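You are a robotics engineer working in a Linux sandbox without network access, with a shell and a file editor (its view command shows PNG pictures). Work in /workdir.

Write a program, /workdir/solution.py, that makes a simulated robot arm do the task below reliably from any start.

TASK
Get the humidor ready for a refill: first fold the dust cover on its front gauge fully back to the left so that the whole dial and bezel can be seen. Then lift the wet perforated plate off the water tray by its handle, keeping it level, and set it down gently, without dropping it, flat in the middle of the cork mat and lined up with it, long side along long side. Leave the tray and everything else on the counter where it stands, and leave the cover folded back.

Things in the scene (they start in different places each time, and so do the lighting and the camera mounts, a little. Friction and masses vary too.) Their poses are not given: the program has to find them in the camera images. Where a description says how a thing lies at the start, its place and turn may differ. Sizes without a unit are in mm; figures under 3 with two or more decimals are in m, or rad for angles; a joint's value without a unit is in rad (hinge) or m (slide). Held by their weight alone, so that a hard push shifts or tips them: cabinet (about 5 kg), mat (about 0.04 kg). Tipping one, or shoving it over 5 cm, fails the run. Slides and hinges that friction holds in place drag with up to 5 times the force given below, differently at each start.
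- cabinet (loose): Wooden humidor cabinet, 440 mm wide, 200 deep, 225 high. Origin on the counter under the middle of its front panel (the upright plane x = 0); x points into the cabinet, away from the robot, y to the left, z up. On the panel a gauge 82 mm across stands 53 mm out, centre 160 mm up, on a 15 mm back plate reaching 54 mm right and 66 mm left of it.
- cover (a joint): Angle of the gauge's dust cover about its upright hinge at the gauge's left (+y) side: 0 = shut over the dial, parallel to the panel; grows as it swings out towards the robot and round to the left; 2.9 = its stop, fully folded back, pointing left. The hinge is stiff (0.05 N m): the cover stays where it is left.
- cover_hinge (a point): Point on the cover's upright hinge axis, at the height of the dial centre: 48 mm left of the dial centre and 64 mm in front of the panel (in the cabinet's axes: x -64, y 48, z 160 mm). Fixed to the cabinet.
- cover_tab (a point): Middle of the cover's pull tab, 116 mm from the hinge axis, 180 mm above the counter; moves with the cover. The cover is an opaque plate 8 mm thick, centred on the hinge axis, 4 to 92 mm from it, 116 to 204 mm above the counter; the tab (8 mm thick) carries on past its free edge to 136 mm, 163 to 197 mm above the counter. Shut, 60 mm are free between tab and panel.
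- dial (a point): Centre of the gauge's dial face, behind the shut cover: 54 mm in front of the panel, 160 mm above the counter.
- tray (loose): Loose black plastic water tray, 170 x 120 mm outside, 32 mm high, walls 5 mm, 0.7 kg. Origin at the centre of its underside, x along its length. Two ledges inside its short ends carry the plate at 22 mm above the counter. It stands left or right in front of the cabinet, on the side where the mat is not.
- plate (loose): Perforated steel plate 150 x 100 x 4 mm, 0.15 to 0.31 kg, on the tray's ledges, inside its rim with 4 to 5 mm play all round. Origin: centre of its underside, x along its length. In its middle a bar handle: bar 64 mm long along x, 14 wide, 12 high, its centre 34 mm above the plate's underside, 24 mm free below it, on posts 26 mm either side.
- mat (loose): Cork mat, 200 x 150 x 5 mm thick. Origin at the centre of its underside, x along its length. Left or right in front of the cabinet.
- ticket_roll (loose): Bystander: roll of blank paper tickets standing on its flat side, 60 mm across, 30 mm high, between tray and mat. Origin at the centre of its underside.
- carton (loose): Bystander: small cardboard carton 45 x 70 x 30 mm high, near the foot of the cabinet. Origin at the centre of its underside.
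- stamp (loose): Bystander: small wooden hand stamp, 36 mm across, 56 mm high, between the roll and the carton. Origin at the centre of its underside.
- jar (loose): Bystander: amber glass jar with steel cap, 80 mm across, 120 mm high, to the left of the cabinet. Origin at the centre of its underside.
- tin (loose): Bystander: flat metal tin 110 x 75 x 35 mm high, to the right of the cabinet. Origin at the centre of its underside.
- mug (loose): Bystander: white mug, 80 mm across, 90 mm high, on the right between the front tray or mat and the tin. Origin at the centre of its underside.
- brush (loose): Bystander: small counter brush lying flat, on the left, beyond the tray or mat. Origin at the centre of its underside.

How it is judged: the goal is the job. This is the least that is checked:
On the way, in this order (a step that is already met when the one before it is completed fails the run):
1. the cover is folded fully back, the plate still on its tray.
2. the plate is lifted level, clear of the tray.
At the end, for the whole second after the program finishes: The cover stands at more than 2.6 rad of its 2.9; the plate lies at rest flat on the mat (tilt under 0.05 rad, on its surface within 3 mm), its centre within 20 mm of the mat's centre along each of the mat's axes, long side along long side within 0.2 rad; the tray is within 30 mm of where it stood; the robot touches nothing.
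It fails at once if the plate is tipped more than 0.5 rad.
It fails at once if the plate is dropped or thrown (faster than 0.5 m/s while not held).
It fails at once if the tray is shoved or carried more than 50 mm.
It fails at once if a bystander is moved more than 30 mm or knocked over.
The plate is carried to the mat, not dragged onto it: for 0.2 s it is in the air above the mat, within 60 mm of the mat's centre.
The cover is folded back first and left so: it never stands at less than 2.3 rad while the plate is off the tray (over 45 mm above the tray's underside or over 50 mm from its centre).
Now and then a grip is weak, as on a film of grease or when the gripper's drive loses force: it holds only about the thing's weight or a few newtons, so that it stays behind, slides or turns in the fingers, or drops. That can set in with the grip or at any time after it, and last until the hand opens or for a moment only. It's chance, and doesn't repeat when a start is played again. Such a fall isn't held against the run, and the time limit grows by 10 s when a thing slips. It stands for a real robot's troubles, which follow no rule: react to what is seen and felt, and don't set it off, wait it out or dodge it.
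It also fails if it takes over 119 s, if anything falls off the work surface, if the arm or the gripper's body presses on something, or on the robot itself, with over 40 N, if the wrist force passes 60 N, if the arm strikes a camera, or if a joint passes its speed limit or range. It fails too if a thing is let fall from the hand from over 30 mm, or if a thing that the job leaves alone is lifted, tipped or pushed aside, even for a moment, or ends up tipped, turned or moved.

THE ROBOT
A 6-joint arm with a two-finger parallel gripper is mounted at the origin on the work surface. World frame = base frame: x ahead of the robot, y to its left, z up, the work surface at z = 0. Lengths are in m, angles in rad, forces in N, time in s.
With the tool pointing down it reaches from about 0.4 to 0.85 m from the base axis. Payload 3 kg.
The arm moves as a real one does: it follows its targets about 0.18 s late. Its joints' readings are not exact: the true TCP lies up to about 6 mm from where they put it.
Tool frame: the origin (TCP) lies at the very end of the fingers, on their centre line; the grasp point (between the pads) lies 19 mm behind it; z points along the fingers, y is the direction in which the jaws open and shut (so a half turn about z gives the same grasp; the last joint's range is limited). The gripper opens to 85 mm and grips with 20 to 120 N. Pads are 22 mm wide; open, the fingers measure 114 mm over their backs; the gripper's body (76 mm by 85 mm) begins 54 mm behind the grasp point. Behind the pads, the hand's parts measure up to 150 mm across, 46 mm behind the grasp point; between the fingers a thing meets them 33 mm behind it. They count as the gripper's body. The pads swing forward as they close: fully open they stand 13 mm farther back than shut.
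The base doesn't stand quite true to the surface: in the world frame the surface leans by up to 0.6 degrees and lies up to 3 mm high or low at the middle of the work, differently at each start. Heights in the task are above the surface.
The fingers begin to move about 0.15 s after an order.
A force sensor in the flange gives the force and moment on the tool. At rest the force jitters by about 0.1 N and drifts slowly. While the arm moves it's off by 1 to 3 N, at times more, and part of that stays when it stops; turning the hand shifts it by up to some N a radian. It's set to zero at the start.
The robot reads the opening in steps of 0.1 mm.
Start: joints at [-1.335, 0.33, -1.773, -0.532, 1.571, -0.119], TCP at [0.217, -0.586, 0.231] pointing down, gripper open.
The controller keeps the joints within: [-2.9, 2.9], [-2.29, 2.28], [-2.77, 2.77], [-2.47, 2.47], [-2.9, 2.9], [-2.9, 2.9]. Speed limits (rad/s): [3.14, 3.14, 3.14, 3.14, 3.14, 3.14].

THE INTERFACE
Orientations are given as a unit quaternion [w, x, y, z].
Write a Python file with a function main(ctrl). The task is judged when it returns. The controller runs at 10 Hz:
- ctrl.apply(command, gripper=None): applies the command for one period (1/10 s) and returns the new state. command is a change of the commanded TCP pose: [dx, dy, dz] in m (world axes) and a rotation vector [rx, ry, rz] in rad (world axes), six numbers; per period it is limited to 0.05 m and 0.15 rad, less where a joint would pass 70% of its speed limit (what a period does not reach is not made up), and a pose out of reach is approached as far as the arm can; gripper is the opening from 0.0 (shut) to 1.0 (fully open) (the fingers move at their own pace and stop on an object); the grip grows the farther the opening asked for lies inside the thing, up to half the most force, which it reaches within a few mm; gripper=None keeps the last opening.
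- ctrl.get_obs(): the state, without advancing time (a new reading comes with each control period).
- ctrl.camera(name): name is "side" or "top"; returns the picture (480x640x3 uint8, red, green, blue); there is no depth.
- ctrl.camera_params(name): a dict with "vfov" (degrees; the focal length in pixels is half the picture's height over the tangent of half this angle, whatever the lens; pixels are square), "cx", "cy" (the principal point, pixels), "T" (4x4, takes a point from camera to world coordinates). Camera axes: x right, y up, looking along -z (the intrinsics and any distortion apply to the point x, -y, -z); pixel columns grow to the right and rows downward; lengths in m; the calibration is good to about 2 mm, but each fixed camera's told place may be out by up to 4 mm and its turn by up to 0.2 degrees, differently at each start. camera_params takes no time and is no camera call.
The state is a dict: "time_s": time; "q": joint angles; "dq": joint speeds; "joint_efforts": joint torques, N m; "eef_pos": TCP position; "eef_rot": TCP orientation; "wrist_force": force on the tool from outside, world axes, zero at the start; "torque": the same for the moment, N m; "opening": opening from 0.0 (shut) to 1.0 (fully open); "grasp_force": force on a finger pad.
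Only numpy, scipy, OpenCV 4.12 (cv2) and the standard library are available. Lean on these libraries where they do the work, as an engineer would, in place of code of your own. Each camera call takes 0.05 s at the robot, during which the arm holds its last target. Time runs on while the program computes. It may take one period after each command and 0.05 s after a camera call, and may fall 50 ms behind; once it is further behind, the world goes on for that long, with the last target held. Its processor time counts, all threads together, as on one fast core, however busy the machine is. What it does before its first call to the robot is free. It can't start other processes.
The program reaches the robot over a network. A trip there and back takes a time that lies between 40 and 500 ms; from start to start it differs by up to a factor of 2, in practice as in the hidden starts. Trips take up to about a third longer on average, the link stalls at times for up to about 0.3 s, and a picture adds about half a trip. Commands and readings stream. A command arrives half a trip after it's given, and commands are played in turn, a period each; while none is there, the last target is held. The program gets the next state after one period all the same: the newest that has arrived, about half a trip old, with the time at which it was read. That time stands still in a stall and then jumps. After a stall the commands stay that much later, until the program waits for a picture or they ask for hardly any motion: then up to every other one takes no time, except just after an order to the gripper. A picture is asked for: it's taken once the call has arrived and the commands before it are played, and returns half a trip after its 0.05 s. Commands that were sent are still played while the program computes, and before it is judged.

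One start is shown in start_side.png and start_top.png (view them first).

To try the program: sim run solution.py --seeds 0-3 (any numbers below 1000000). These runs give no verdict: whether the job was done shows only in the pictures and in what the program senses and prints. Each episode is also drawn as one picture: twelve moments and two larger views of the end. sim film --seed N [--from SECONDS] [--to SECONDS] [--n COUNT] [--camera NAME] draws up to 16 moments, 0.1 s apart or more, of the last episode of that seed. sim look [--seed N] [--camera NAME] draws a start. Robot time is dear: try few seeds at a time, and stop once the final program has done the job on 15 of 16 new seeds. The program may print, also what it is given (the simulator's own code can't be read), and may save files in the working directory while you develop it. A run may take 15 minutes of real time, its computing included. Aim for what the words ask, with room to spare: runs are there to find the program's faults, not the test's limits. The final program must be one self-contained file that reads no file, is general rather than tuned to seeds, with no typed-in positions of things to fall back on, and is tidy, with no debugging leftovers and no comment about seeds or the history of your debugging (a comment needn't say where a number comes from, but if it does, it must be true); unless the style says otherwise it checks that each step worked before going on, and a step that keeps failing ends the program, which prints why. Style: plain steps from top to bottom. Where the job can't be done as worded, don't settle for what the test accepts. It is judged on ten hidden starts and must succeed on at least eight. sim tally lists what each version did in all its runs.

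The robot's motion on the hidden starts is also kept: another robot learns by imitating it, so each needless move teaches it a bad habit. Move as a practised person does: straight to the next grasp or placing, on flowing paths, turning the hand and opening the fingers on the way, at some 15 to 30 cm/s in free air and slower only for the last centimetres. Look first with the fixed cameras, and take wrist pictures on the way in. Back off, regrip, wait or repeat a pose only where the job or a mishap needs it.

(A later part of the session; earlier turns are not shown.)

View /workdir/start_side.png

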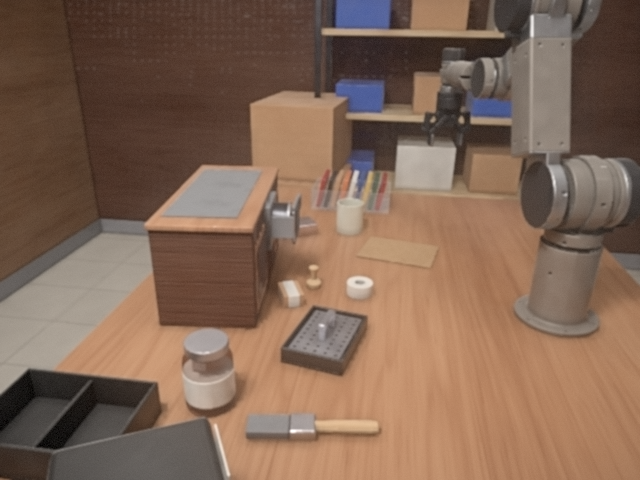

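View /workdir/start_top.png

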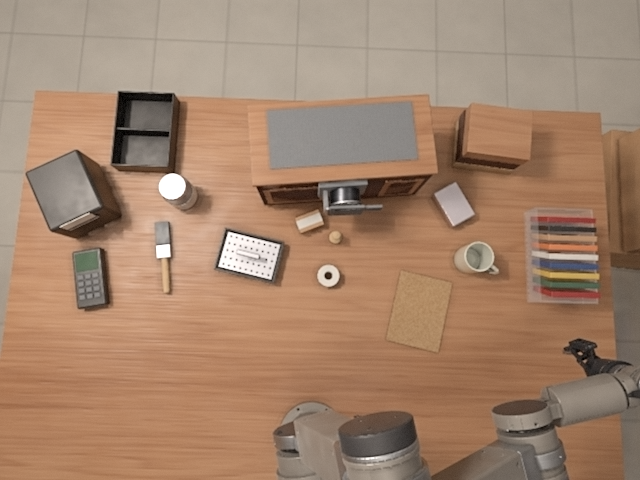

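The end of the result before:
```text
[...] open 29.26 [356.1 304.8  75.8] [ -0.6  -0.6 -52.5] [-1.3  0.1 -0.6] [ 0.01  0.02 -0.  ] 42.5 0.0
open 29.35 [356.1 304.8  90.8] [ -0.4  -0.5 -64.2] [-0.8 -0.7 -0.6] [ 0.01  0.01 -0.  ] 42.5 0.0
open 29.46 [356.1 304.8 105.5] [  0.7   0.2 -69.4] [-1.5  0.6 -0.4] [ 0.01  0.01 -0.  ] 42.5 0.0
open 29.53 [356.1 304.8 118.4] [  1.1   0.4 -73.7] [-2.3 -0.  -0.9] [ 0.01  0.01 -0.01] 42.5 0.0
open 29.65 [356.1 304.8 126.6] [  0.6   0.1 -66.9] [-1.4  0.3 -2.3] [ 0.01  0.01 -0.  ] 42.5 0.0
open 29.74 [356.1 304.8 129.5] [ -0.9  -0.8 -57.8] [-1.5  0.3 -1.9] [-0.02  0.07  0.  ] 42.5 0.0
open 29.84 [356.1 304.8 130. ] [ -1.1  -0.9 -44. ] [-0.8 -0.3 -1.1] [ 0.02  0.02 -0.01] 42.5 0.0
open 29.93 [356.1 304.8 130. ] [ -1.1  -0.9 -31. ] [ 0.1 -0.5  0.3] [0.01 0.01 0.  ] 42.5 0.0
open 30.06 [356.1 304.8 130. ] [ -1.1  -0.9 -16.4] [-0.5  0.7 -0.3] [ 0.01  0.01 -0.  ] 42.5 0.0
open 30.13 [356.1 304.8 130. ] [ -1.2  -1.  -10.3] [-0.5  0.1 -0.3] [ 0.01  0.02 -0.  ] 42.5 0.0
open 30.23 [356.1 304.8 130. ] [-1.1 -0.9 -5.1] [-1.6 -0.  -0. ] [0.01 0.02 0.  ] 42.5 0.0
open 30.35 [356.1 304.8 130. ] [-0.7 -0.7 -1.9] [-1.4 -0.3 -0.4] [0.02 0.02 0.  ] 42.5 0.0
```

```bash
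cd /workdir; python3 - <<'E'
s=open('exp1_body.py').read()
s=s.replace("2.9-.13-.15,25)[1:]: way.append((*P(an),.175,cab[2]-.24*an/2.62,.18))","2.9-.25-.12,25)[1:]: way.append((*P(an),.175,cab[2]+1.33*np.clip((an-.3)/2.1,0,1),.18))")
s=s.replace("arm.follow(way,0.);arm.wait(6)","arm.follow(way,0.);arm.tag='stop0';arm.wait(8,.3)").replace(".035,5,.0007);arm.wait(8)",".04,6,.0006);arm.wait(8)")
s=s.replace("    arm.tag='down';","    arm.tag='ease'\n    for g in (10,11,12,12.5,13,13.3): arm.wait(5,g/85)\n    arm.tag='down';").replace(".03,2,.0003);",".03,2,.0005);")
open('exp2_body.py','w').write(s)
E
cat vis.py exp2_body.py > exp2.py; sim run exp2.py --seeds 3; python3 pl.py | grep -E '^(stop|ease|down)'| cut -c1-130
```

View /workdir/a.png

```text
seed 3: stopped at 16.42 s: the arm or the gripper's body pressed on something with over 40 N (gripper body on cabinet_c3) (16.42 s, 0.57 s of it while the program computed)
  peaks (forces smoothed over 0.04 s; joint_speed as a share of its limit): {'wrist_N': 23.55, 'joint_speed': 0.45}
  printed:
    [0.60083459 0.00313217 0.4935314 ] [ 0.45626659 -0.30159696  0.06233722] [ 0.3561203   0.30478442 -0.05183439] 0.0
seed 3 drawn, picture: /workdir/pics/film_15_3.png
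1 run
stop0 6.28 [416.3  68.1 175. ] [ -5.2 -19.3   1.3] [-1.2 -2.8  0.3] [-0.36 -0.14 -0.02] 0.0 0.8
stop0 6.37 [416.3  68.1 175. ] [ -3.3 -11.    1.1] [-1.4 -2.6 -0.4] [-0.34 -0.1  -0.01] 0.0 0.7
stop0 6.50 [416.3  68.1 175. ] [-1.1 -3.8  1. ] [-1.6 -3.5  0.2] [-0.32 -0.07 -0.01] 0.0 0.7
stop0 6.59 [416.3  68.1 175. ] [-0.4 -1.8  0.9] [-1.1 -3.5  0.7] [-0.33 -0.07 -0.01] 0.0 0.7
stop0 6.68 [416.3  68.1 175. ] [-0.1 -0.9  0.9] [-1.7 -3.3  0.2] [-0.32 -0.06 -0.  ] 0.0 0.6
stop0 6.73 [416.3  68.1 175. ] [-0.  -0.6  0.8] [-3.4 -2.3  0. ] [-0.1   0.36  0.03] 5.9 0.7
stop0 6.89 [416.3  68.1 175. ] [ 0.1 -0.3  0.8] [-3.7 -2.6 -0.6] [-0.1   0.38  0.03] 25.4 0.7
stop0 6.97 [416.3  68.1 175. ] [ 0.2 -0.3  0.8] [-3.9 -2.3 -0.9] [-0.1   0.38  0.03] 25.5 0.7
stop 7.08 [416.9  68.2 175. ] [-0.5 -0.4  0.7] [-2.7 -2.6  0.2] [-0.09  0.16  0.02] 25.5 0.4
stop 7.18 [417.5  68.4 175. ] [-1.1 -0.6  0.7] [-2.8 -2.5  0.1] [-0.1   0.2   0.02] 25.5 0.5
stop 7.28 [418.   68.5 175. ] [-1.7 -0.7  0.7] [-2.9 -2.5  0.2] [-0.1   0.17  0.02] 25.5 0.5
stop 7.32 [418.6  68.7 175. ] [-2.3 -0.9  0.7] [-2.9 -2.5  0.2] [-0.1   0.18  0.02] 25.5 0.5
stop 7.50 [419.2  68.8 175. ] [-2.7 -1.   0.7] [-3.6 -2.6  0.3] [-0.08  0.38  0.03] 25.5 0.8
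stop 7.59 [419.8  69.  175. ] [-2.9 -1.2  0.5] [-3.9 -2.8  0.5] [-0.09  0.35  0.03] 25.5 0.8
stop 7.67 [420.4  69.1 175. ] [-3.1 -1.3  0.4] [-3.9 -2.4  0.5] [-0.08  0.37  0.04] 25.5 0.8
stop 7.78 [420.9  69.3 175. ] [-3.3 -1.1  0.4] [-4.1 -2.9  0.2] [-0.07  0.37  0.04] 25.5 0.8
stop 7.89 [421.5  69.4 175. ] [-3.3 -0.9  0.3] [-4.1 -2.2  0.2] [-0.08  0.37  0.03] 25.5 0.8
stop 7.95 [422.1  69.6 175. ] [-3.6 -1.   0.3] [-4.3 -2.2  0.2] [-0.07  0.38  0.04] 25.5 0.8
stop 8.05 [422.7  69.7 175. ] [-3.6 -1.   0.3] [-3.9 -2.4  0.1] [-0.08  0.38  0.04] 25.5 0.8
stop 8.18 [423.3  69.9 175. ] [-3.5 -1.   0.2] [-4.1 -2.5 -0.3] [-0.08  0.4   0.04] 25.5 0.8
stop 8.27 [423.8  70.  175. ] [-3.6 -1.1  0.2] [-4.2 -2.1 -0. ] [-0.07  0.39  0.04] 25.5 0.8
stop 8.37 [424.4  70.2 175. ] [-3.6 -1.1  0.1] [-4.3 -2.6  0.1] [-0.07  0.39  0.04] 25.5 0.8
stop 8.48 [425.   70.3 175. ] [-3.6 -1.1  0.1] [-4.2 -2.3 -0.1] [-0.07  0.41  0.04] 25.5 0.8
stop 8.57 [425.6  70.5 175. ] [-3.7 -1.1  0.1] [-4.2 -2.1 -0.4] [-0.06  0.4   0.04] 25.5 0.8
stop 8.69 [426.2  70.6 175. ] [-3.6 -1.1  0. ] [-4.2 -1.9 -0.1] [-0.07  0.39  0.04] 25.5 0.8
stop 8.78 [426.8  70.8 175. ] [-3.7 -1.1 -0. ] [-4.5 -1.7 -0.2] [-0.07  0.4   0.03] 25.5 0.8
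stop 8.88 [427.3  70.9 175. ] [-3.7 -1.1 -0. ] [-4.5 -2.3 -0.3] [-0.06  0.41  0.04] 25.5 0.8
stop 8.96 [427.9  71.1 175. ] [-3.8 -1.1  0. ] [-3.9 -2.  -0.9] [-0.06  0.42  0.04] 25.5 0.8
stop 9.03 [428.5  71.2 175. ] [-3.7 -1.2  0.3] [-3.8 -1.9 -1.2] [-0.08  0.4   0.04] 25.5 0.8
stop 9.20 [429.1  71.4 175. ] [-3.1 -1.1  0.4] [-4.3 -2.2 -1. ] [-0.07  0.42  0.04] 25.5 0.8
stop 9.28 [429.7  71.5 175. ] [-3.3 -1.1  0.5] [-4.8 -2.3 -0.8] [-0.06  0.42  0.05] 25.5 0.8
stop 9.33 [430.2  71.7 175. ] [-3.5 -1.1  0.5] [-4.6 -2.3 -0.5] [-0.07  0.42  0.04] 25.5 0.8
stop 9.46 [430.8  71.8 175. ] [-3.3 -1.1  0.5] [-4.8 -2.1 -0.4] [-0.05  0.43  0.05] 25.5 0.8
stop 9.60 [431.4  72.  175. ] [-3.  -1.   0.6] [-4.7 -2.1 -0.1] [-0.04  0.43  0.05] 25.5 0.8
stop 9.69 [432.   72.1 175. ] [-3.1 -1.1  0.6] [-4.4 -2.  -0.3] [-0.05  0.42  0.05] 25.5 0.8
stop 9.80 [432.6  72.3 175. ] [-3.  -1.   0.6] [-4.5 -1.9 -0.2] [-0.04  0.43  0.04] 25.5 0.8
stop 9.90 [433.1  72.4 175. ] [-3.  -1.   0.6] [-4.5 -2.   0. ] [-0.03  0.43  0.05] 25.5 0.8
stop 10.00 [433.7  72.6 175. ] [-3.  -1.   0.6] [-4.6 -1.9 -0.5] [-0.03  0.44  0.05] 25.5 0.8
stop 10.07 [434.3  72.7 175. ] [-3.2 -1.1  0.6] [-4.3 -1.5 -0.3] [-0.04  0.42  0.05] 25.5 0.8
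stop 10.18 [434.9  72.9 175. ] [-3.1 -1.1  0.6] [-4.5 -1.8 -0.2] [-0.04  0.43  0.04] 25.5 0.8
stop 10.29 [435.5  73.  175. ] [-3.1 -1.1  0.6] [-4.4 -2.4 -0.1] [-0.03  0.43  0.05] 25.5 0.8
stop 10.40 [436.   73.2 175. ] [-3.  -1.   0.6] [-4.6 -1.8 -0.7] [-0.03  0.43  0.05] 25.5 0.8
stop 10.49 [436.6  73.3 175. ] [-3.1 -1.1  0.6] [-5.4 -2.   0. ] [-0.02  0.45  0.05] 25.5 0.8
stop 10.57 [437.2  73.5 175. ] [-3.2 -1.1  0.6] [-4.7 -1.5 -0.4] [-0.02  0.44  0.05] 25.5 0.8
stop 10.68 [437.8  73.6 175. ] [-3.1 -1.1  0.6] [-4.8 -1.9 -0.7] [-0.03  0.44  0.05] 25.5 0.9
stop 10.80 [438.4  73.8 175. ] [-3.  -1.   0.6] [-5.  -1.3 -0.2] [0.03 0.5  0.06] 25.5 1.0
stop 10.90 [438.9  73.9 175. ] [-3.1 -1.   0.5] [-5.7 -1.1 -0.2] [0.15 0.61 0.08] 25.5 1.4
stop 10.98 [439.5  74.1 175. ] [-3.2 -1.   0.5] [-6.  -0.4  0.2] [0.24 0.7  0.1 ] 25.5 1.6
stop 11.07 [440.1  74.2 175. ] [-3.3 -0.9  0.5] [-6.6  0.4  0. ] [0.35 0.79 0.12] 25.5 1.9
stop 11.18 [440.7  74.4 175. ] [-3.1 -1.   0.6] [-4.2 -1.2 -0.5] [-0.01  0.43  0.05] 25.5 0.9
stop 11.29 [441.3  74.5 175. ] [-3.1 -1.2  0.6] [-4.8 -1.6 -0.4] [-0.01  0.43  0.05] 25.5 0.9
stop 11.38 [441.9  74.7 175. ] [-3.1 -1.4  0.5] [-4.7 -1.5 -0.2] [-0.01  0.44  0.05] 25.5 0.9
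stop 11.46 [442.4  74.8 175. ] [-3.3 -1.2  0.5] [-4.6 -2.2 -0.6] [-0.07  0.38  0.04] 25.5 0.9
stop 11.56 [443.  75. 175.] [-3.4 -1.   0.5] [-7.1 -2.4  0.2] [-0.11  0.83  0.07] 25.5 2.0
stop 11.68 [443.6  75.1 175. ] [-3.5 -1.   0.3] [-16.5  -3.9   5.2] [-0.3   2.36  0.15] 25.5 6.0
stop 11.79 [443.6  75.1 175. ] [-2.9 -0.7  0.3] [-15.9  -2.4   5.3] [-0.04  2.23  0.19] 25.5 5.3
stop 11.88 [443.6  75.1 175. ] [-2.4 -0.5  0.3] [-15.4  -1.9   5.6] [0.03 2.24 0.19] 25.5 5.2
stop 11.99 [443.6  75.1 175. ] [-1.8 -0.3  0.3] [-15.6  -1.5   5.3] [0.08 2.26 0.2 ] 25.5 5.1
stop 12.06 [443.6  75.1 175. ] [-1.4 -0.2  0.3] [-15.3  -2.5   4.8] [-0.06  2.17  0.17] 25.5 5.2
stop 12.15 [443.6  75.1 175. ] [-0.9 -0.1  0.3] [-15.5  -2.    5.2] [0.04 2.2  0.19] 25.5 5.1
stop 12.22 [443.6  75.1 175. ] [-0.7 -0.1  0.2] [-15.7  -1.7   5.2] [0.06 2.22 0.19] 25.5 5.1
stop 12.40 [443.6  75.1 175. ] [-0.5  0.   0.3] [-15.6  -1.9   5.3] [0.06 2.24 0.19] 25.5 5.1
stop 12.48 [443.6  75.1 175. ] [-0.5  0.   0.2] [-15.7  -1.7   5.1] [0.06 2.25 0.19] 25.5 5.1
```

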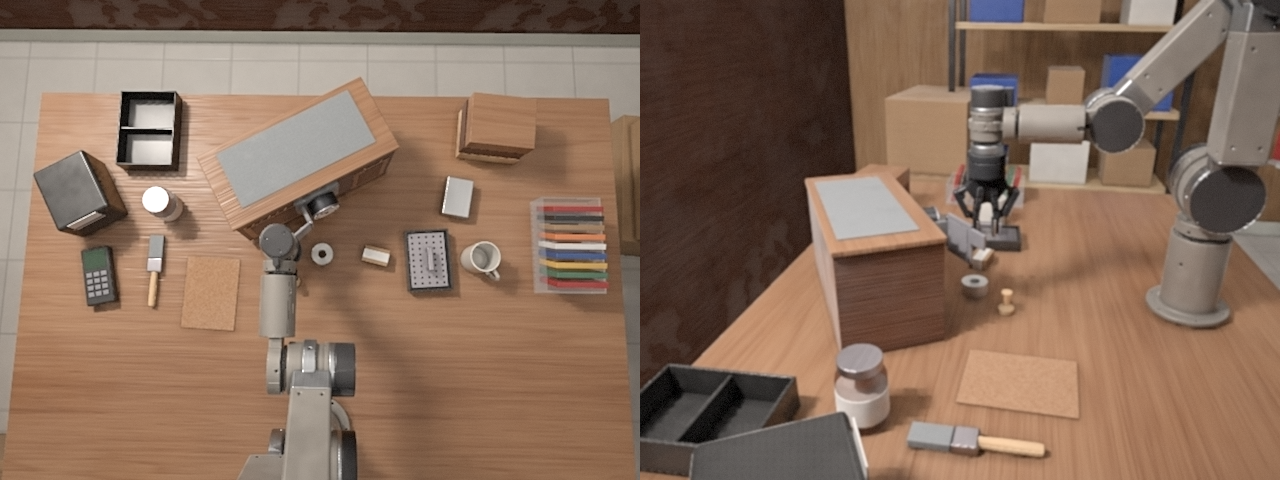

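```bash
cd /workdir; python3 - <<'E'
s=open('exp1_body.py').read()
s=s.replace("if -(s.obs['wrist_force']-f0)@d>f: break","if (-(s.obs['wrist_force']-f0)@d>f if d[2] else np.linalg.norm(s.obs['torque'][:2])>1): break")
s=s.replace("arm.creep(d,.035,5,.0007);arm.wait(8);snap(ctrl)","arm.creep(d,.035,5,.0005);print('stop at',to_local(cab,arm.obs['eef_pos'][:2]),'nominal',to_local(cab,P(2.9-.127)))\n    for k in range(4): arm.step(arm.t-np.append(d,0)*.004)")
s=s.replace("    arm.tag='down';","    arm.tag='ease'\n    for g in (8,10,11,12,12.5,13,13.3): arm.wait(5,g/85)\n    arm.tag='down';").replace(".03,2,.0003);",".03,2,.0005);")
open('exp2_body.py','w').write(s)
E
cat vis.py exp2_body.py > exp2.py; sim run exp2.py --seeds 4; python3 pl.py > log.txt; grep -E '^(stop)' log.txt | tail -12;grep -E '^(toplate)' log.txt | head -6;  grep -E '^(ease|down)' log.txt
```

View /workdir/a.png

```text
seed 4: ran (35.75 s, 0.57 s of it while the program computed)
  peaks (forces smoothed over 0.04 s; joint_speed as a share of its limit): {'wrist_N': 41.32, 'joint_speed': 0.19}
  printed:
    [ 0.69084047 -0.05613186  0.20973111] [ 0.4926365  -0.31781427 -0.39110623] [ 0.42905663  0.24522871 -0.05086951] 0.16
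    stop at [-0.09440747  0.14312127] nominal [-0.10651575  0.15807457]
seed 4 drawn, picture: /workdir/pics/film_16_4.png
1 run
stop 12.30 [567.9  64.5 175. ] [-2.7  0.3  0.6] [ 0.4 -0.3 -0.1] [0.1  0.28 0.06] 0.0 0.8
stop 12.47 [568.4  64.4 175. ] [-2.3 -0.3  0.6] [ 0.5 -0.2  0.3] [0.09 0.29 0.05] 0.0 0.8
stop 12.59 [568.9  64.4 175. ] [-2.2 -0.3  0.6] [0.5 0.1 0.2] [0.09 0.3  0.05] 0.0 0.8
stop 12.69 [569.4  64.4 175. ] [-2.2 -0.3  0.6] [ 0.6 -0.1  0.3] [0.1  0.31 0.05] 0.0 0.8
stop 12.77 [569.9  64.4 175. ] [-2.3 -0.3  0.6] [ 0.4 -0.1  0.3] [0.1  0.32 0.06] 0.0 0.9
stop 12.89 [570.4  64.4 175. ] [-2.2 -0.3  0.6] [0.4 0.  0.1] [0.11 0.32 0.05] 0.0 0.9
stop 12.97 [570.9  64.4 175. ] [-2.4 -0.2  0.5] [-3.1  0.   1.9] [0.19 0.93 0.08] 0.0 2.3
stop 13.03 [571.4  64.3 175. ] [-2.7 -0.2  0.4] [-7.   0.3  4. ] [0.21 1.62 0.11] 0.0 4.1
stop 13.19 [567.4  64.5 175. ] [ 1.9 -0.2  0.4] [-10.    2.8   5.5] [0.67 2.09 0.16] 0.0 4.8
stop 13.28 [563.4  64.6 175. ] [ 6.3 -0.4  0.3] [-9.7  2.9  5.6] [0.66 2.07 0.15] 0.0 4.8
stop 13.38 [559.4  64.7 175. ] [10.8 -0.5  0.3] [-10.    3.2   5.6] [0.69 2.08 0.16] 0.0 4.8
stop 13.48 [555.4  64.8 175. ] [15.1 -0.6  0.3] [-8.7  2.7  4.8] [0.62 1.89 0.14] 0.0 4.3
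toplate 13.59 [554.9  64.8 175. ] [15.6 -0.7  0.3] [-8.7  2.8  5. ] [0.61 1.89 0.14] 0.0 4.3
toplate 13.66 [551.6  64.9 175. ] [17.8 -0.9 -0.5] [ 2.8 -0.8  0.6] [-0.02 -0.12  0.02] 0.0 0.0
toplate 13.78 [541.6  65.3 175. ] [22. -1. -2.] [ 2.8 -1.1 -0.7] [-0.02 -0.1   0.03] 0.0 0.0
toplate 13.88 [525.   65.7 175. ] [34.6 -1.5 -0.9] [ 3.3 -0.9 -0.2] [-0.03 -0.1   0.04] 0.0 0.0
toplate 13.97 [506.   65.7 174.9] [51.1 -1.4 -0.2] [ 3.4 -0.3  0.5] [-0.02 -0.12  0.03] 0.0 0.0
toplate 14.06 [489.5  62.1 174.3] [65.2  2.2  0.7] [ 3.8 -0.5 -0.3] [-0.03 -0.13  0.03] 0.0 0.0
ease 24.19 [429.1 245.2  32. ] [-0.1 -0.4  0.6] [ 3.1 -1.3 -1.7] [-0.03 -0.07  0.03] 12.9 59.1
ease 24.27 [429.1 245.2  32. ] [-0.  -0.3  0.6] [ 2.7 -1.4 -1.9] [-0.03 -0.07  0.03] 12.9 59.1
ease 24.38 [429.1 245.2  32. ] [ 0.  -0.3  0.5] [ 2.7 -1.4 -1.6] [-0.03 -0.07  0.03] 12.9 59.1
ease 24.50 [429.1 245.2  32. ] [ 0.1 -0.2  0.5] [ 2.8 -1.1 -1.8] [-0.03 -0.07  0.03] 12.9 59.1
ease 24.60 [429.1 245.2  32. ] [ 0.1 -0.2  0.5] [ 2.7 -1.1 -1.8] [-0.03 -0.07  0.03] 12.9 59.1
ease 24.68 [429.1 245.2  32. ] [ 0.1 -0.2  0.6] [ 2.7 -1.1 -1.8] [-0.04 -0.07  0.02] 12.9 59.1
ease 24.76 [429.1 245.2  32. ] [ 0.1 -0.2  0.6] [ 3.  -1.1 -1.7] [-0.03 -0.07  0.03] 12.9 59.1
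ease 24.83 [429.1 245.2  32. ] [ 0.1 -0.2  0.6] [ 2.7 -1.2 -1.8] [-0.03 -0.08  0.03] 12.9 59.1
ease 25.00 [429.1 245.2  32. ] [ 0.1 -0.2  0.6] [ 2.6 -1.  -1.5] [-0.03 -0.07  0.03] 12.9 59.1
ease 25.10 [429.1 245.2  32. ] [ 0.1 -0.2  0.6] [ 2.7 -1.1 -1.8] [-0.03 -0.08  0.04] 12.9 59.1
ease 25.19 [429.1 245.2  32. ] [ 0.1 -0.2  0.6] [ 2.8 -1.2 -1.7] [-0.03 -0.08  0.03] 12.9 59.1
ease 25.26 [429.1 245.2  32. ] [ 0.1 -0.2  0.6] [ 2.5 -1.2 -1.8] [-0.03 -0.08  0.03] 12.9 59.1
ease 25.38 [429.1 245.2  32. ] [ 0.1 -0.2  0.6] [ 2.8 -1.3 -1.6] [-0.03 -0.07  0.03] 12.9 59.1
ease 25.49 [429.1 245.2  32. ] [ 0.1 -0.2  0.6] [ 2.8 -1.2 -1.7] [-0.03 -0.07  0.03] 12.9 59.1
ease 25.60 [429.1 245.2  32. ] [ 0.1 -0.2  0.6] [ 2.6 -1.3 -1.6] [-0.03 -0.08  0.03] 12.9 59.1
ease 25.70 [429.1 245.2  32. ] [ 0.1 -0.2  0.6] [ 2.9 -1.3 -1.8] [-0.03 -0.08  0.03] 12.9 59.1
ease 25.80 [429.1 245.2  32. ] [ 0.1 -0.2  0.6] [ 2.8 -1.1 -1.8] [-0.03 -0.07  0.02] 12.9 59.1
ease 25.89 [429.1 245.2  32. ] [ 0.1 -0.2  0.6] [ 2.9 -1.2 -1.7] [-0.02 -0.08  0.03] 12.9 59.1
ease 25.98 [429.1 245.2  32. ] [ 0.1 -0.2  0.6] [ 2.6 -1.2 -1.7] [-0.03 -0.07  0.03] 12.9 59.1
ease 26.10 [429.1 245.2  32. ] [ 0.1 -0.2  0.6] [ 2.6 -1.2 -1.9] [-0.03 -0.08  0.03] 12.9 59.1
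ease 26.20 [429.1 245.2  32. ] [ 0.1 -0.2  0.6] [ 2.7 -1.2 -1.8] [-0.03 -0.08  0.02] 12.9 59.1
ease 26.26 [429.1 245.2  32. ] [ 0.1 -0.2  0.6] [ 2.7 -1.2 -1.7] [-0.03 -0.07  0.03] 12.9 59.1
ease 26.40 [429.1 245.2  32. ] [ 0.1 -0.2  0.6] [ 2.7 -1.5 -1.7] [-0.03 -0.08  0.03] 12.9 59.1
ease 26.50 [429.1 245.2  32. ] [ 0.1 -0.2  0.6] [ 2.7 -1.1 -2. ] [-0.03 -0.07  0.03] 12.9 59.1
ease 26.54 [429.1 245.2  32. ] [ 0.1 -0.2  0.6] [ 2.5 -1.2 -1.8] [-0.03 -0.08  0.03] 12.9 59.1
ease 26.66 [429.1 245.2  32. ] [ 0.1 -0.2  0.6] [ 3.  -1.1 -1.9] [-0.02 -0.08  0.03] 12.9 59.1
ease 26.80 [429.1 245.2  32. ] [ 0.1 -0.2  0.6] [ 2.7 -1.2 -1.7] [-0.03 -0.07  0.03] 12.9 59.1
ease 26.88 [429.1 245.2  32. ] [ 0.1 -0.2  0.6] [ 2.7 -1.5 -1.6] [-0.03 -0.08  0.03] 12.9 59.1
ease 26.98 [429.1 245.2  32. ] [ 0.1 -0.2  0.6] [ 2.8 -1.2 -1.8] [-0.03 -0.08  0.03] 12.9 59.1
ease 27.08 [429.1 245.2  32. ] [ 0.1 -0.2  0.6] [ 2.9 -1.1 -1.9] [-0.04 -0.07  0.03] 13.2 43.4
ease 27.17 [429.1 245.2  32. ] [ 0.1 -0.2  0.6] [ 2.7 -1.2 -1.8] [-0.03 -0.08  0.03] 13.2 42.7
ease 27.27 [429.1 245.2  32. ] [ 0.1 -0.2  0.6] [ 3.  -1.1 -1.7] [-0.03 -0.07  0.03] 13.2 42.7
ease 27.34 [429.1 245.2  32. ] [ 0.1 -0.2  0.6] [ 2.9 -1.4 -1.9] [-0.03 -0.07  0.03] 13.2 42.7
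ease 27.48 [429.1 245.2  32. ] [ 0.1 -0.2  0.6] [ 2.7 -1.2 -1.6] [-0.03 -0.08  0.03] 13.2 42.7
ease 27.59 [429.1 245.2  32. ] [ 0.1 -0.2  0.6] [ 2.8 -1.2 -1.6] [-0.03 -0.08  0.03] 13.4 29.3
down 27.68 [429.1 245.2  31.5] [ 0.1 -0.2  1.1] [ 2.9 -1.4 -1.7] [-0.03 -0.08  0.03] 13.4 29.0
down 27.79 [429.1 245.2  31. ] [ 0.1 -0.2  1.6] [ 2.9 -1.3 -1.9] [-0.02 -0.08  0.03] 13.4 29.0
down 27.88 [429.1 245.2  30.5] [ 0.1 -0.2  2.1] [ 2.8 -1.2 -1.8] [-0.03 -0.07  0.03] 13.4 29.0
down 27.99 [429.1 245.2  30. ] [ 0.1 -0.2  2.6] [ 2.6 -1.4 -1.9] [-0.03 -0.07  0.03] 13.4 29.0
down 28.08 [429.1 245.2  29.5] [ 0.1 -0.2  2.9] [ 2.4 -1.3 -2. ] [-0.04 -0.08  0.03] 13.4 29.0
down 28.18 [429.1 245.2  29. ] [ 0.1 -0.2  2.9] [ 2.6 -0.8 -2.2] [-0.03 -0.07  0.02] 13.4 29.0
down 28.30 [429.1 245.2  28.5] [-0.  -0.3  2.8] [ 2.8 -1.7 -1.9] [-0.03 -0.07  0.03] 13.4 29.0
down 28.32 [429.1 245.2  28. ] [-0.  -0.3  3.2] [ 3.  -1.7 -1.9] [-0.03 -0.09  0.03] 13.4 29.0
down 28.47 [429.1 245.2  27.5] [-0.1 -0.3  2.9] [ 2.9 -1.1 -1.5] [-0.03 -0.09  0.03] 13.4 29.0
down 28.58 [429.1 245.2  27. ] [-0.2 -0.3  2.8] [ 2.7 -1.2 -1.8] [-0.04 -0.09  0.03] 13.4 29.0
down 28.70 [429.1 245.2  26.5] [ 0.4 -0.1  3.1] [ 2.8 -1.4 -1.4] [-0.03 -0.07  0.03] 13.4 29.0
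down 28.79 [429.1 245.2  26. ] [ 0.4 -0.1  3.1] [ 3.2 -1.1 -2. ] [-0.03 -0.08  0.03] 13.4 29.0
down 28.89 [429.1 245.2  25.5] [ 0.3 -0.1  3. ] [ 2.7 -1.  -1.7] [-0.03 -0.07  0.03] 13.4 29.0
down 29.00 [429.1 245.2  25. ] [ 0.3 -0.2  3. ] [ 2.9 -1.  -1.9] [-0.02 -0.07  0.03] 13.4 29.0
down 29.08 [429.1 245.2  24.5] [ 0.2 -0.2  3. ] [ 3.  -0.6 -1.6] [-0.02 -0.08  0.03] 13.4 29.0
down 29.20 [429.1 245.2  24. ] [ 0.1 -0.2  2.9] [ 2.9 -0.7 -1.7] [-0.02 -0.08  0.02] 13.4 29.0
down 29.30 [429.1 245.2  23.5] [ 0.  -0.2  2.8] [ 2.9 -1.6 -1.7] [-0.02 -0.09  0.03] 13.4 29.0
down 29.38 [429.1 245.2  23. ] [-0.  -0.3  2.9] [ 2.9 -1.  -1.6] [-0.02 -0.08  0.03] 13.4 29.0
down 29.49 [429.1 245.2  22.5] [-0.1 -0.3  2.8] [ 2.9 -0.7 -2.1] [-0.02 -0.08  0.03] 13.4 29.0
down 29.60 [429.1 245.2  22. ] [-0.2 -0.3  2.7] [ 2.7 -1.  -2.1] [-0.03 -0.08  0.03] 13.4 29.0
down 29.70 [429.1 245.2  21.5] [ 0.4 -0.1  3. ] [ 3.  -1.  -1.8] [-0.02 -0.09  0.03] 13.4 29.0
down 29.80 [429.1 245.2  21. ] [ 0.4 -0.1  3. ] [ 3.2 -1.3 -2.2] [-0.02 -0.08  0.03] 13.4 29.0
down 29.86 [429.1 245.2  20.5] [ 0.3 -0.1  3.2] [ 2.8 -1.6 -0.4] [-0.04 -0.06  0.04] 13.4 29.2
down 29.98 [429.1 245.2  20. ] [ 0.6 -0.   3.5] [-0.6 -2.8 10.5] [-0.16  0.55  0.03] 13.4 30.5
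down 30.03 [429.1 245.2  20. ] [0.7 0.  3.5] [-1.7 -3.1 14.8] [-0.24  0.77  0.03] 13.4 31.0
down 30.18 [429.1 245.2  20. ] [1.3 0.3 3.5] [-3.7 -3.7 22.5] [-0.4   1.2   0.03] 13.4 31.8
down 30.25 [429.1 245.2  20. ] [1.7 0.4 3.4] [-5.2 -3.9 26.6] [-0.48  1.44  0.03] 13.4 32.4
down 30.40 [429.1 245.2  20. ] [2.3 0.6 3.4] [-7.6 -4.9 35. ] [-0.66  1.89  0.03] 13.4 33.3
down 30.49 [429.1 245.2  20. ] [2.4 0.7 3.4] [-8.  -4.9 37.5] [-0.71  2.01  0.03] 13.4 33.6
down 30.59 [429.1 245.2  20. ] [2.5 0.7 3.4] [-8.4 -5.2 38.5] [-0.72  2.07  0.03] 13.4 33.7
down 30.70 [429.1 245.2  20. ] [2.6 0.8 3.4] [-8.7 -5.1 38.8] [-0.73  2.08  0.03] 13.4 33.8
down 30.77 [429.1 245.2  20. ] [2.6 0.8 3.4] [-8.2 -5.2 38.8] [-0.73  2.09  0.03] 13.4 33.8
```

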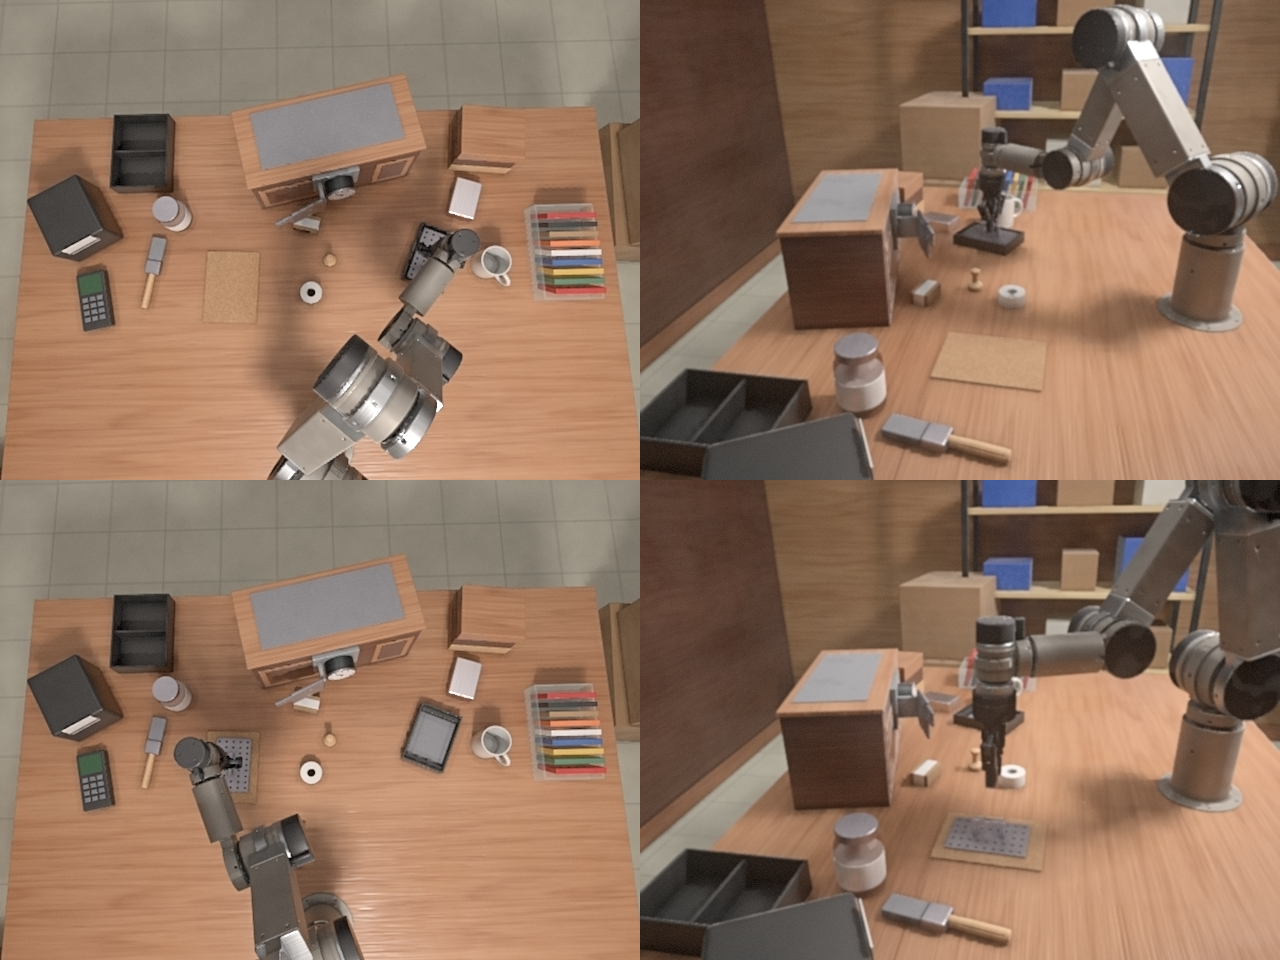

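```bash
cd /workdir; cat > chk.py <<'E'
from util import *
from vis import *
res=pickle.load(open('res.pkl','rb'))
def local(p,im,cab,z):
    xs=np.arange(.06,-.16,-.0004);ys=np.arange(.24,-.12,-.0004)
    G=np.stack(np.meshgrid(xs,ys,indexing='ij'),-1);W=to_world(cab,G)
    uv=proj(p,np.dstack([W,0*W[...,0]+z])).astype('f4');r=cv2.remap(im,uv[...,0],uv[...,1],cv2.INTER_CUBIC)
    return r
def mark(r,angs=()):
    r=r.astype('u1').copy();q=lambda x,y:(int((.24-y)/.0004),int((.06-x)/.0004))
    cv2.circle(r,q(-.064,.048),10,(0,255,0),1);cv2.line(r,q(0,.22),q(0,-.22),(0,255,0),1);cv2.rectangle(r,q(0,.066),q(-.015,-.054),(0,255,0),1)
    for a in angs: cv2.line(r,q(-.064,.048),q(*cover_points(np.zeros(3),a,.136,0.)),(255,0,0),1)
    return r
o=[mark(np.mean([local(*load(i)['top'],res[i][0],z) for i in range(12)],0)) for z in (.204,0)]
L,P=pickle.load(open('data/exp.pkl','rb'));cab=np.array([ 0.69084047,-0.05613186,0.20973111])
o+=[mark(local(*load(3)['top'],cab,.204)),mark(local(*P[0]['top'],cab,.204),[2.9])]
cv2.imwrite('a.png',np.vstack([np.hstack(o[:2]),np.hstack(o[2:])])[...,::-1])
class C:
    def camera_params(s,n): return P[0][n][0]
    def camera(s,n): return P[0][n][1]
v=View(C(),'top');print(find_cabinet(v),find_cover(v,cab,np.arange(0,3.2,.01)))
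E
python3 chk.py
```

View /workdir/a.png

```text
(array([ 0.6921716 , -0.05602998,  0.20719552]), np.float64(0.807724118232727)) (np.float64(2.97), np.float32(0.5735653))
```

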